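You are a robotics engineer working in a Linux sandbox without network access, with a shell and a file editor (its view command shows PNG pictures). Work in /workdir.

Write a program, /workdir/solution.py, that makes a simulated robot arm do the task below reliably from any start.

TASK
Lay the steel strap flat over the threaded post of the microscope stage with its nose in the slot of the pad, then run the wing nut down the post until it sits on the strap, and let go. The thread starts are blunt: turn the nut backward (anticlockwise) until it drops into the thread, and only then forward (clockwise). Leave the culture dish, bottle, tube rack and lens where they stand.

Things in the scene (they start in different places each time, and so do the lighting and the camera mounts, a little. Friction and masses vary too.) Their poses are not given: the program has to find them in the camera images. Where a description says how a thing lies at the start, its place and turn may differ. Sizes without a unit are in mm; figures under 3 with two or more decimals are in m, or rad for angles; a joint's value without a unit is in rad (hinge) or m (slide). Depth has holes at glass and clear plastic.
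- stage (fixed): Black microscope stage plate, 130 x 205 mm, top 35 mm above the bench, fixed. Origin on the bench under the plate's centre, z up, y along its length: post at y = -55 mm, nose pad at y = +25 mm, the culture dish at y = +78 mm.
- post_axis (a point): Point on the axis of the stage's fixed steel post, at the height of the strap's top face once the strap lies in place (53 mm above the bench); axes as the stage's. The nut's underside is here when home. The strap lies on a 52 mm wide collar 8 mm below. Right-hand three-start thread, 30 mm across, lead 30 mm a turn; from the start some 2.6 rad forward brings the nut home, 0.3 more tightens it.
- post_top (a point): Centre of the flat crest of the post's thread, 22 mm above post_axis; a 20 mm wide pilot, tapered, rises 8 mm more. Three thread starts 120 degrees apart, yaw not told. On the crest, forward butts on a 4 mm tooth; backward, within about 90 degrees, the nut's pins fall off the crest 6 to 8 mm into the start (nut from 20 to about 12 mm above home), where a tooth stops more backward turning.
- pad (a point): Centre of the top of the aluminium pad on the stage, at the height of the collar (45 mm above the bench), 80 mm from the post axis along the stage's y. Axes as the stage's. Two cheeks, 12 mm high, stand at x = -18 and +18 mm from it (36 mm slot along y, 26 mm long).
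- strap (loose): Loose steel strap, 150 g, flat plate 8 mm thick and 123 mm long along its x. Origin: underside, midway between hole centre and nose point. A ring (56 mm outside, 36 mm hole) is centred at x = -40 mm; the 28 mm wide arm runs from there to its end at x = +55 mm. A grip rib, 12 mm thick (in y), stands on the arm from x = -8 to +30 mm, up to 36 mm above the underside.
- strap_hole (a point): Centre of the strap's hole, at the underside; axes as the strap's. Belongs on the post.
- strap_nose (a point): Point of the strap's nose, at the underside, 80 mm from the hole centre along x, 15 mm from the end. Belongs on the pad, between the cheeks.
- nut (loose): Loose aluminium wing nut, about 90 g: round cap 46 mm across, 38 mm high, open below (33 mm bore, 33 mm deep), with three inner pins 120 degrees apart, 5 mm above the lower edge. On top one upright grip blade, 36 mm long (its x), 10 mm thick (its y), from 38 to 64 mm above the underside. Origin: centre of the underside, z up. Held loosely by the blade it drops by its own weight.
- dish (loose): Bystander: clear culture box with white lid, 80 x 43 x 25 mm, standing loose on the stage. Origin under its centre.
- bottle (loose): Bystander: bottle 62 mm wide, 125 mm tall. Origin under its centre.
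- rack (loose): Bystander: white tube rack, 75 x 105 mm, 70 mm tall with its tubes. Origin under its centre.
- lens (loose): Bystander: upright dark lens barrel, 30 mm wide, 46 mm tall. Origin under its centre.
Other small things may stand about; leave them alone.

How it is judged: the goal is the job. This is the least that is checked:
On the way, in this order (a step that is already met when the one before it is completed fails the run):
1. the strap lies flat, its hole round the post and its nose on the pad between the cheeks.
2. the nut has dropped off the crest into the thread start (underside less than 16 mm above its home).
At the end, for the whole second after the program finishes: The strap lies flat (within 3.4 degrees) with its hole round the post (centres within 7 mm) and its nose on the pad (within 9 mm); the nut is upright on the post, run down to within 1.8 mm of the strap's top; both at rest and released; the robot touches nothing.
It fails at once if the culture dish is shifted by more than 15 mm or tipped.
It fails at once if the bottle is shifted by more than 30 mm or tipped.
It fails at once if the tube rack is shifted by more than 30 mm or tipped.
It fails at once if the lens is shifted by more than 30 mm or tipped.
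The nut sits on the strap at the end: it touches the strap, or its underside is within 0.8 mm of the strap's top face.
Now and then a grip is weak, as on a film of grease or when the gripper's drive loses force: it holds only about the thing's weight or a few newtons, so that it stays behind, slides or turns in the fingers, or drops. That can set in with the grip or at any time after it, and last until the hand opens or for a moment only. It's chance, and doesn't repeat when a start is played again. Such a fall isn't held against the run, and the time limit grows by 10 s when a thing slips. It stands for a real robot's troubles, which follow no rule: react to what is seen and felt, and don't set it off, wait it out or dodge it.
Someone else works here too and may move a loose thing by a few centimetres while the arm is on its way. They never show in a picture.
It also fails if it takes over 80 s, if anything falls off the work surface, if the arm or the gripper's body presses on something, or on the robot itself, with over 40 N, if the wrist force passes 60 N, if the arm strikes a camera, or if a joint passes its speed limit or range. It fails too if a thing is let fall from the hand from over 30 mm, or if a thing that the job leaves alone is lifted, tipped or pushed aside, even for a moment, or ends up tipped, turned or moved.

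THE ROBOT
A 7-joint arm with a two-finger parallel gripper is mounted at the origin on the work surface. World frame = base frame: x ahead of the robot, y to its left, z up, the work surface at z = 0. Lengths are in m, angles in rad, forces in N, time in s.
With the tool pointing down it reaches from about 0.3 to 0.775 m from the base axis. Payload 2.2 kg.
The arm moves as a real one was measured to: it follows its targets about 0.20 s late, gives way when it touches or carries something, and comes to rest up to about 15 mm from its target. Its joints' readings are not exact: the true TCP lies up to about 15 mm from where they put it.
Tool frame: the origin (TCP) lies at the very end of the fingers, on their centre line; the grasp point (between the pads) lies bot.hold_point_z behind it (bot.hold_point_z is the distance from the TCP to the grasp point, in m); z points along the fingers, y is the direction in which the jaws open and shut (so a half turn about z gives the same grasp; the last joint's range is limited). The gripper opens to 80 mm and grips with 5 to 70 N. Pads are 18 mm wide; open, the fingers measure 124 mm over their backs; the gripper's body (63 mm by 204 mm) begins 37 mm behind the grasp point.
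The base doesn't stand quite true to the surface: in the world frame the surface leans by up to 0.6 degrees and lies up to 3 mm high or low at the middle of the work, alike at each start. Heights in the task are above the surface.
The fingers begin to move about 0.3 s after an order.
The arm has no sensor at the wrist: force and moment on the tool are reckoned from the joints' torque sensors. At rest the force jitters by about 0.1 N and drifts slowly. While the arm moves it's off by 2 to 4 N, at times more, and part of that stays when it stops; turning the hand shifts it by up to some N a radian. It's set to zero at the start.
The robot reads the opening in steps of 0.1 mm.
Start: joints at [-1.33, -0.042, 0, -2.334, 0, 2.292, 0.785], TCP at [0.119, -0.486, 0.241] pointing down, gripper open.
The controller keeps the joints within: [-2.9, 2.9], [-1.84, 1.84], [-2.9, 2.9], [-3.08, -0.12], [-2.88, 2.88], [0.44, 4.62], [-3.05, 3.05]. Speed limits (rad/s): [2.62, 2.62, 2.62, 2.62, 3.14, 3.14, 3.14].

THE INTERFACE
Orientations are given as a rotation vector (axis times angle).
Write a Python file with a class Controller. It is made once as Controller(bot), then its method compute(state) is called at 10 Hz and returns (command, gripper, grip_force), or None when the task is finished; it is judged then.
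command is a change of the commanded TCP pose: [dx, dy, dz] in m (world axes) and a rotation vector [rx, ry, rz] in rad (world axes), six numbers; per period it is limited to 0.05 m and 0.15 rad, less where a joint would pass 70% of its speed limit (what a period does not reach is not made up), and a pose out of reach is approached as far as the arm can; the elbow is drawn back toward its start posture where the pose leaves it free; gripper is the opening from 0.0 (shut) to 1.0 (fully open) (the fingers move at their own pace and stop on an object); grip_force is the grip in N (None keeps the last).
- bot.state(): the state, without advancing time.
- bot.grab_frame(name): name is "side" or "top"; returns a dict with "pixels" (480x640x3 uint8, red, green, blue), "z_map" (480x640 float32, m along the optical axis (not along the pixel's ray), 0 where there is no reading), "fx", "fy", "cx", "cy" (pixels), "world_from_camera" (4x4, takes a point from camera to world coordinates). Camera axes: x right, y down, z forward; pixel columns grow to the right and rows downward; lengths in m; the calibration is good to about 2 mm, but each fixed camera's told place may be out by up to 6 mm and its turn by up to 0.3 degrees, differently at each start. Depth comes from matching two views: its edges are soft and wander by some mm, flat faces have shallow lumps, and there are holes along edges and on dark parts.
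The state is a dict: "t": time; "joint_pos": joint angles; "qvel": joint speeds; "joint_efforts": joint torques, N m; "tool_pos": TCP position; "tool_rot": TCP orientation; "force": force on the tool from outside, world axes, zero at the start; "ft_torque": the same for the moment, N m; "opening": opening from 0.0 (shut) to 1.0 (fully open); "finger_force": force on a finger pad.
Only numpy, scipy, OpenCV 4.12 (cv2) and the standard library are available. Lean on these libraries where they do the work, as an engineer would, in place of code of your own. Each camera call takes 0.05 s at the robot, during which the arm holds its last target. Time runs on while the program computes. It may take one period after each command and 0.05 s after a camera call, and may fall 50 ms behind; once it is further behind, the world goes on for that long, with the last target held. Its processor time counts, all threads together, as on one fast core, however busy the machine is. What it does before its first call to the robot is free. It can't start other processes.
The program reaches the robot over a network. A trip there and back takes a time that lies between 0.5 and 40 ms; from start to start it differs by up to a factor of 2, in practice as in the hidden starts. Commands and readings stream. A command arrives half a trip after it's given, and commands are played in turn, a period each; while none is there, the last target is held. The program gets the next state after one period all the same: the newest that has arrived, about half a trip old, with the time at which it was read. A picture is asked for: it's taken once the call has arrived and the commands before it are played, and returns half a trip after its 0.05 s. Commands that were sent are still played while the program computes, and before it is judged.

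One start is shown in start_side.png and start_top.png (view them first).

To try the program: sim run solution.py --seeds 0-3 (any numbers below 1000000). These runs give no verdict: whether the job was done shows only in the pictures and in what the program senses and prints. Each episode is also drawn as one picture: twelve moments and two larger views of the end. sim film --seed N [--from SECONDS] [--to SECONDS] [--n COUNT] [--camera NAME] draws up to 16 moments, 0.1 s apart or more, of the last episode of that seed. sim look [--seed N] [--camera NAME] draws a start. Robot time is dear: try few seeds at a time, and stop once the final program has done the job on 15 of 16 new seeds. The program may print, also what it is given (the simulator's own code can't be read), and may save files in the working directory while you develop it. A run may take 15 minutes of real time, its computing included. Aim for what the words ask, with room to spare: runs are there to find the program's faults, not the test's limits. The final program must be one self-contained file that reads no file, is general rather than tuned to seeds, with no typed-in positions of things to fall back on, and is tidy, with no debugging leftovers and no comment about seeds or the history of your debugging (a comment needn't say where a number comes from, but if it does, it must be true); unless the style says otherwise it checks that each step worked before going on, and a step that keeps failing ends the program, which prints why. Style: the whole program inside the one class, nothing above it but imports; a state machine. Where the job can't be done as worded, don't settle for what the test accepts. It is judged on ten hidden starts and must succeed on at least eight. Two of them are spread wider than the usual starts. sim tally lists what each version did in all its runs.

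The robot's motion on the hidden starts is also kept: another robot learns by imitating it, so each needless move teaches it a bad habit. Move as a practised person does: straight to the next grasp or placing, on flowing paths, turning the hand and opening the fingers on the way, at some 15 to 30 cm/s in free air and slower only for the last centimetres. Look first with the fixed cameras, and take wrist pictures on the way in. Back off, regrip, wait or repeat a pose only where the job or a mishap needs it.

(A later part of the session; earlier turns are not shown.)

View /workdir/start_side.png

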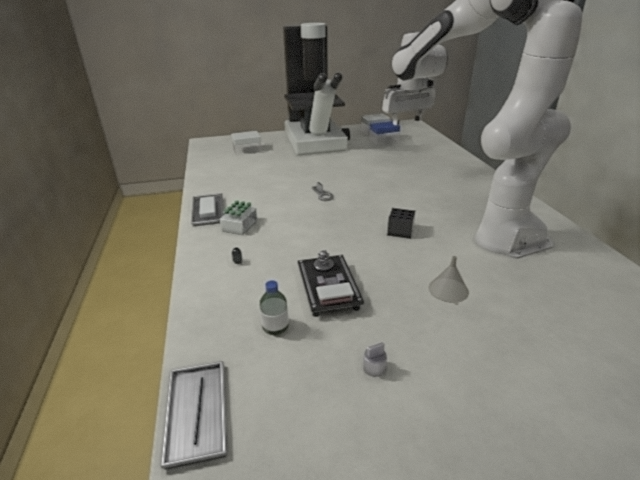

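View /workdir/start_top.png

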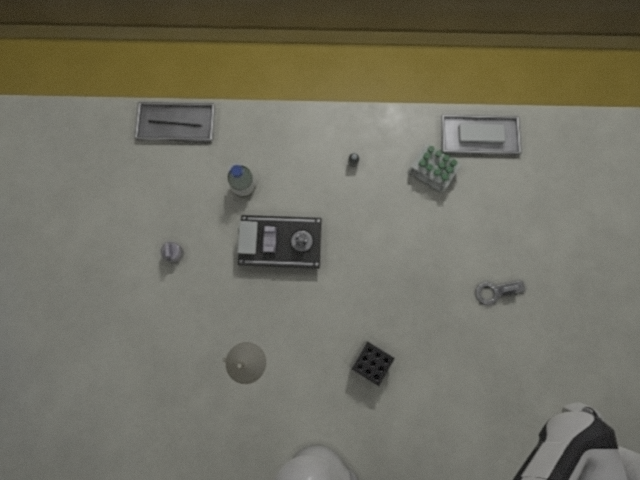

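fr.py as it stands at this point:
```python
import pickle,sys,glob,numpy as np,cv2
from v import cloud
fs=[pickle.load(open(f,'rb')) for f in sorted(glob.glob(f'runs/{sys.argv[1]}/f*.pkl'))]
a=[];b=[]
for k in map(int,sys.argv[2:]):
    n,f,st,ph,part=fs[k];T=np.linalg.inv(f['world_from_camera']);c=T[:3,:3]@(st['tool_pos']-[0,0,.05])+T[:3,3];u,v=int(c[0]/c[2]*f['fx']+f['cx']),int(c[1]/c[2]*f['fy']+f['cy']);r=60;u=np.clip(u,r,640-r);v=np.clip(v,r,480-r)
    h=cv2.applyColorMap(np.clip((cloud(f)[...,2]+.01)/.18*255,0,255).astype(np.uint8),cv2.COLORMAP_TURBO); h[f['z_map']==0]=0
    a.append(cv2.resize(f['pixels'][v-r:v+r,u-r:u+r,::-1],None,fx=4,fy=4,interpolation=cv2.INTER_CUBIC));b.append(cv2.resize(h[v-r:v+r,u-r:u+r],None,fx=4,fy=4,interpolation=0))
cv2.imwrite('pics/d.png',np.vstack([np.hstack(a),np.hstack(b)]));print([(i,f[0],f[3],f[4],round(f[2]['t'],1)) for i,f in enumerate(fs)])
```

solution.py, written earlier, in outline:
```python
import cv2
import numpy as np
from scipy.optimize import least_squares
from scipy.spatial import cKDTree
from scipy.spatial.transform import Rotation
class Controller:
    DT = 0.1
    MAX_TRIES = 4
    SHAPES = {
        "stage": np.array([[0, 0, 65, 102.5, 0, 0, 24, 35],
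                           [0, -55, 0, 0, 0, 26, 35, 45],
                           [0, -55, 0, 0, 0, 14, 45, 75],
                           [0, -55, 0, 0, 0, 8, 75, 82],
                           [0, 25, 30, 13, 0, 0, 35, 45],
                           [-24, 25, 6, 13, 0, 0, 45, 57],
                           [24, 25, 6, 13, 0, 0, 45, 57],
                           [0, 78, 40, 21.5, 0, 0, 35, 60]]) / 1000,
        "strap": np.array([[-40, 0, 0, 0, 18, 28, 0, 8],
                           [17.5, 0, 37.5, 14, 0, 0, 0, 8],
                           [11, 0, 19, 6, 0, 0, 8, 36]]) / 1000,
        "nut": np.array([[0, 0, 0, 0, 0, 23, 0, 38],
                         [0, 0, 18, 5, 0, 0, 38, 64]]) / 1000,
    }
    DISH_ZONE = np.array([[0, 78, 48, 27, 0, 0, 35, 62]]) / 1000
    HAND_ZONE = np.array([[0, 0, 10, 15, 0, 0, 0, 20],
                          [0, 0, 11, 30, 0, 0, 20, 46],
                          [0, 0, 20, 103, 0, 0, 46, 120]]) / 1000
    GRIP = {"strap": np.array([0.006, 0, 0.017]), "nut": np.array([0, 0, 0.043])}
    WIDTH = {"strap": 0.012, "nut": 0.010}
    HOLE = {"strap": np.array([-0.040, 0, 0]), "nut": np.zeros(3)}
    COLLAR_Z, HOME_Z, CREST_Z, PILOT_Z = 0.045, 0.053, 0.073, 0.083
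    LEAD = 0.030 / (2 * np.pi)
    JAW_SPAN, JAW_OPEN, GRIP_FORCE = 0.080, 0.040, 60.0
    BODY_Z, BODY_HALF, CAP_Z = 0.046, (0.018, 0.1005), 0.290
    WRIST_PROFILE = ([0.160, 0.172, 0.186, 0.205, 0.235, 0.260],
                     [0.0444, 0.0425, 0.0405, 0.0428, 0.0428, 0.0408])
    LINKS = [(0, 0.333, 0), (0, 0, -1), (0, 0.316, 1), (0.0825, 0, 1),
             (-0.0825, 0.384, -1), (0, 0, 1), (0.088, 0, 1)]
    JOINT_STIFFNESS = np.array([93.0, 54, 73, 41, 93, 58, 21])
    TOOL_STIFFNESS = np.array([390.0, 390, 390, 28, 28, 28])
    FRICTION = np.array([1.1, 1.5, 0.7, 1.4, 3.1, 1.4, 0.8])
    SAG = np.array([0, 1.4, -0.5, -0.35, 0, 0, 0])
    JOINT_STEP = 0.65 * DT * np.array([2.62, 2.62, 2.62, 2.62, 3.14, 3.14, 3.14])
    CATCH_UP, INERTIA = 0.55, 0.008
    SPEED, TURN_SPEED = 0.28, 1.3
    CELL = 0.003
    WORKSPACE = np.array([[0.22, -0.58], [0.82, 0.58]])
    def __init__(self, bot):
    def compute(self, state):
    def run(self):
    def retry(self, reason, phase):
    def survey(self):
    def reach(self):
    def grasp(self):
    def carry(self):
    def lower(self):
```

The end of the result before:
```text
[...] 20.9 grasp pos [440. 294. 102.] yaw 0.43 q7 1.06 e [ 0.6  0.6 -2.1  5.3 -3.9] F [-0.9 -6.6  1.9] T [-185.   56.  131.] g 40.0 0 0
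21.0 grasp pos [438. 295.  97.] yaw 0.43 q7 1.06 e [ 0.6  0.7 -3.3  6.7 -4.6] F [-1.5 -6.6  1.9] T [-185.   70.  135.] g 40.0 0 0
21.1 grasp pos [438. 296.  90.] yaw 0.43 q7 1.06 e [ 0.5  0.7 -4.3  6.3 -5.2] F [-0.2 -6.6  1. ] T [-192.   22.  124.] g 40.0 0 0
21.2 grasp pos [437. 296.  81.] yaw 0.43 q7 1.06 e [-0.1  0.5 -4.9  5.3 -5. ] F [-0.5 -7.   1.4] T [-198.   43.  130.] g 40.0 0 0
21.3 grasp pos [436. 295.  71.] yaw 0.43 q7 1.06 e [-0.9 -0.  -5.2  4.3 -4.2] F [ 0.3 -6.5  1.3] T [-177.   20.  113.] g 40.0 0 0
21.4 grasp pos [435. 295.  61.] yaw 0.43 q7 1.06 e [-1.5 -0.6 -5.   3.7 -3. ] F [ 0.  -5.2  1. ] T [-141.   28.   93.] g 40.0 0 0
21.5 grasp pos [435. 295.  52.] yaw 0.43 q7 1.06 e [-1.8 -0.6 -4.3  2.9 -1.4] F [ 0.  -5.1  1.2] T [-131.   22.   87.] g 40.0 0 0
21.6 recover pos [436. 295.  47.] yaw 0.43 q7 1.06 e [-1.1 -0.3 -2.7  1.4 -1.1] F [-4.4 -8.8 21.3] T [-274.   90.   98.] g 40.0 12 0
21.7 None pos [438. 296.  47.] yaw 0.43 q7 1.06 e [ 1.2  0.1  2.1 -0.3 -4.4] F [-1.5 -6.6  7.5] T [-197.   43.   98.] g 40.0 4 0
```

```bash
cd /workdir; python3 fr.py 120335 9 11 13 15; sim film --seed 5 --from 11 --to 22 --n 12
```

View /workdir/pics/d.png

```text
[(0, 'top', 'survey', 'strap', 0.1), (1, 'top', 'survey', 'strap', 0.1), (2, 'side', 'survey', 'strap', 0.2), (3, 'side', 'survey', 'strap', 0.3), (4, 'top', 'reach', 'strap', 3.9), (5, 'side', 'reach', 'strap', 4.1), (6, 'side', 'reach', 'strap', 4.3), (7, 'side', 'reach', 'strap', 4.5), (8, 'top', 'carry', 'strap', 9.3), (9, 'side', 'carry', 'strap', 9.4), (10, 'side', 'carry', 'strap', 9.6), (11, 'side', 'carry', 'strap', 9.8), (12, 'top', 'reach', 'nut', 19.8), (13, 'side', 'reach', 'nut', 20.0), (14, 'side', 'reach', 'nut', 20.2), (15, 'side', 'reach', 'nut', 20.4)]
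picture: /workdir/pics/part_0_5.png
```

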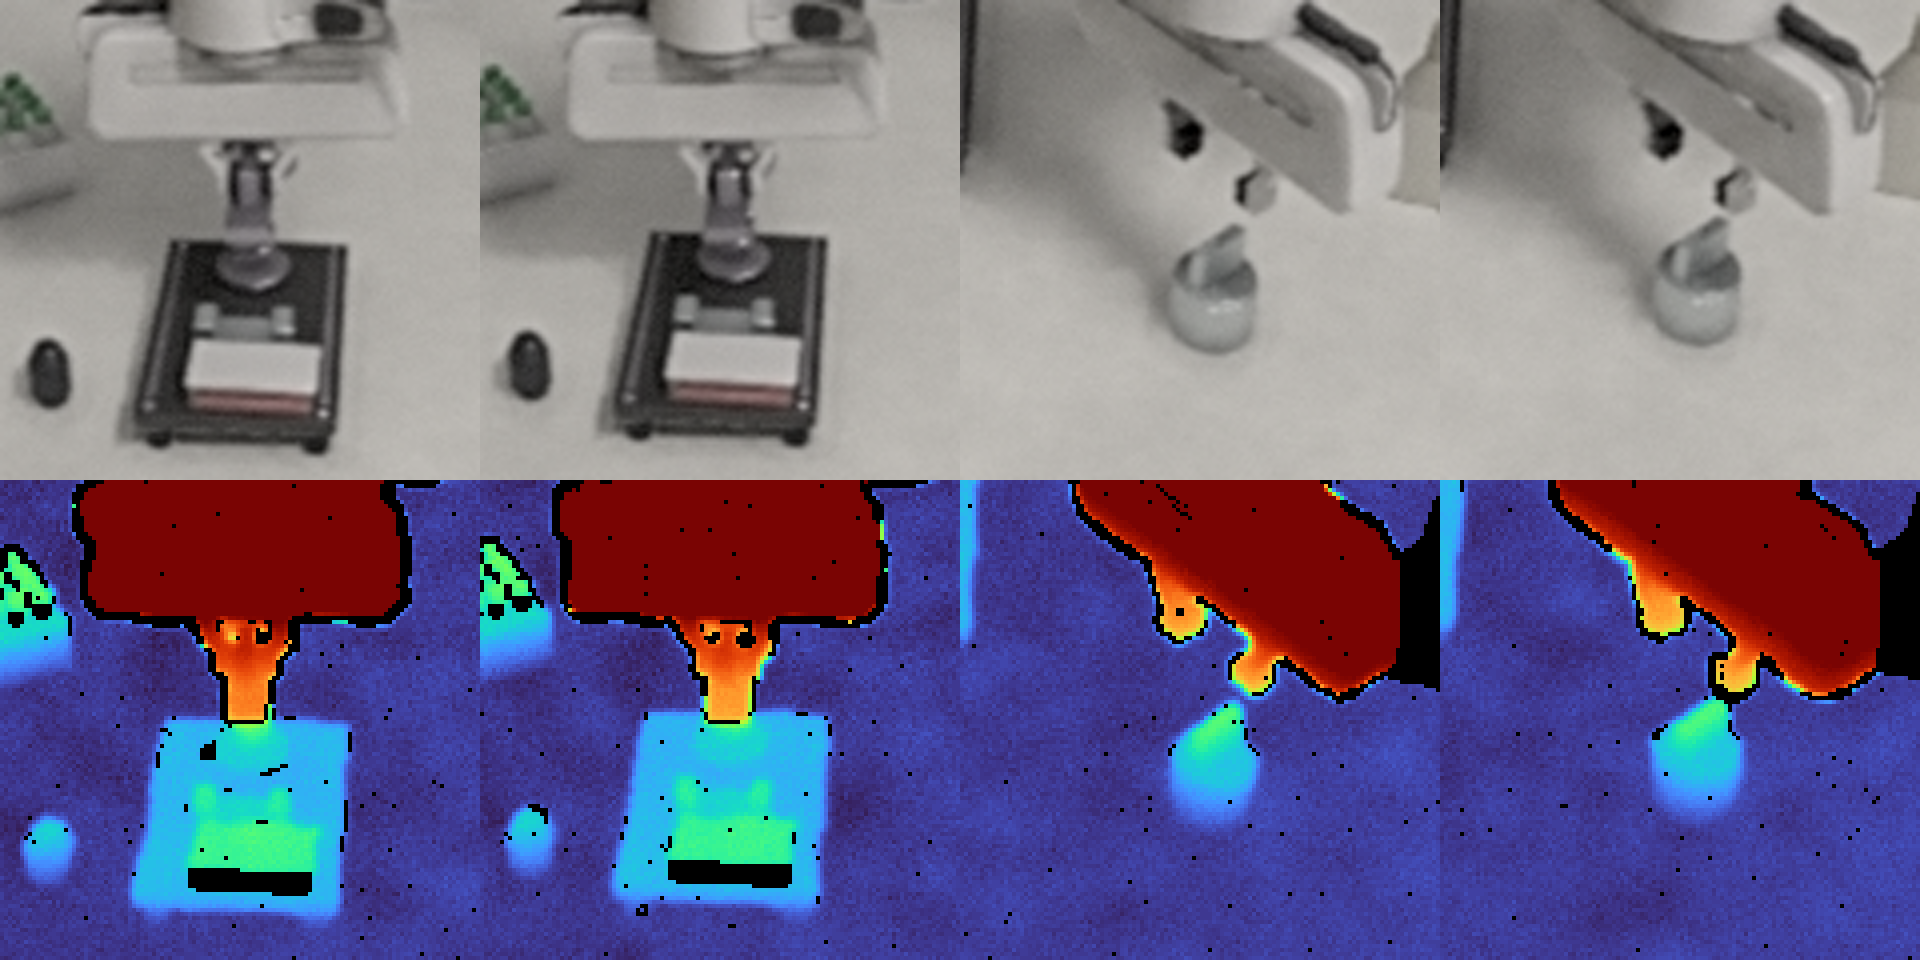

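```bash
cd /workdir; cat > ov.py <<'E'
import pickle,sys,glob,numpy as np,cv2
from solution import Controller as C
np.set_printoptions(precision=1,suppress=True,linewidth=220)
L,obs=pickle.load(open(f'runs/{sys.argv[1]}/log.pkl','rb'));c=C.__new__(C);c.bench_from_world=L[0]['T']
fs=[pickle.load(open(f,'rb')) for f in sorted(glob.glob(f'runs/{sys.argv[1]}/f*.pkl'))];ims=[]
for k in map(int,sys.argv[2:]):
    n,f,st,ph,part=fs[k];l=next((l for l in L if l['st']['t']>st['t']+.9),L[-1]);c.offset=l['off'];h=c.hand_pose(st);V=c.view(n,[f]);print(k,c.offset*1e3,h*1e3)
    def pr(p): q=(p-V['origin'])@V['axes'];return q[:,:2]/q[:,2:]*f['fx']+[f['cx'],f['cy']]
    r=45;S=7;u,v=pr(h[None,:3]-[0,0,.01])[0].astype(int)-r;im=cv2.resize(f['pixels'][v:v+2*r,u:u+2*r,::-1],None,fx=S,fy=S,interpolation=cv2.INTER_CUBIC)
    g=st['opening']*.04;hand=np.array([[0,s*(g+.004),.009,.004,0,0,0,.018] for s in(-1,1)]+[[0,0,.018,.1005,0,0,.046,.046]])
    P=dict(l['poses']);
    if l['ih'] is not None and ph=='carry':P[part]=c.compose(h,l['ih'])
    for sh,po,col in[(hand,h,(0,0,255))]+[(C.SHAPES[m],P[m],(0,160,0)) for m in P]:
        for x,y,hx,hy,ri,ro,z0,z1 in sh:
            a=np.linspace(0,6.283,40)
            for e in([np.c_[np.cos(a),np.sin(a)]*ro] if ro else [np.array([[1,1],[1,-1],[-1,-1],[-1,1]])*[hx,hy]]):
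                for z in(z0,z1):cv2.polylines(im,[np.round((pr(np.c_[e+[x,y],np.full(len(e),z)]@c.rotation(po).T+po[:3])-[u,v]+.5)*S-.5).astype(np.int32)],True,col)
    ims.append(im)
while len(ims)%3:ims.append(im*0)
cv2.imwrite('pics/d.png',np.vstack([np.hstack(ims[i:i+3]) for i in range(0,len(ims),3)]))
E
python3 ov.py 120335 7 11 15
```

View /workdir/pics/d.png

```text
7 [-3.6  2.2 -1.6] [ 522.5 -311.9  102.8 -389.6    3.7]
11 [-9.6  0.7 -0.3] [  570.6    25.9   130.1 -1825.2    -1.8]
15 [-4.8 -4.6  1.5] [442.4 289.1 107.7 422.   -2.7]
```

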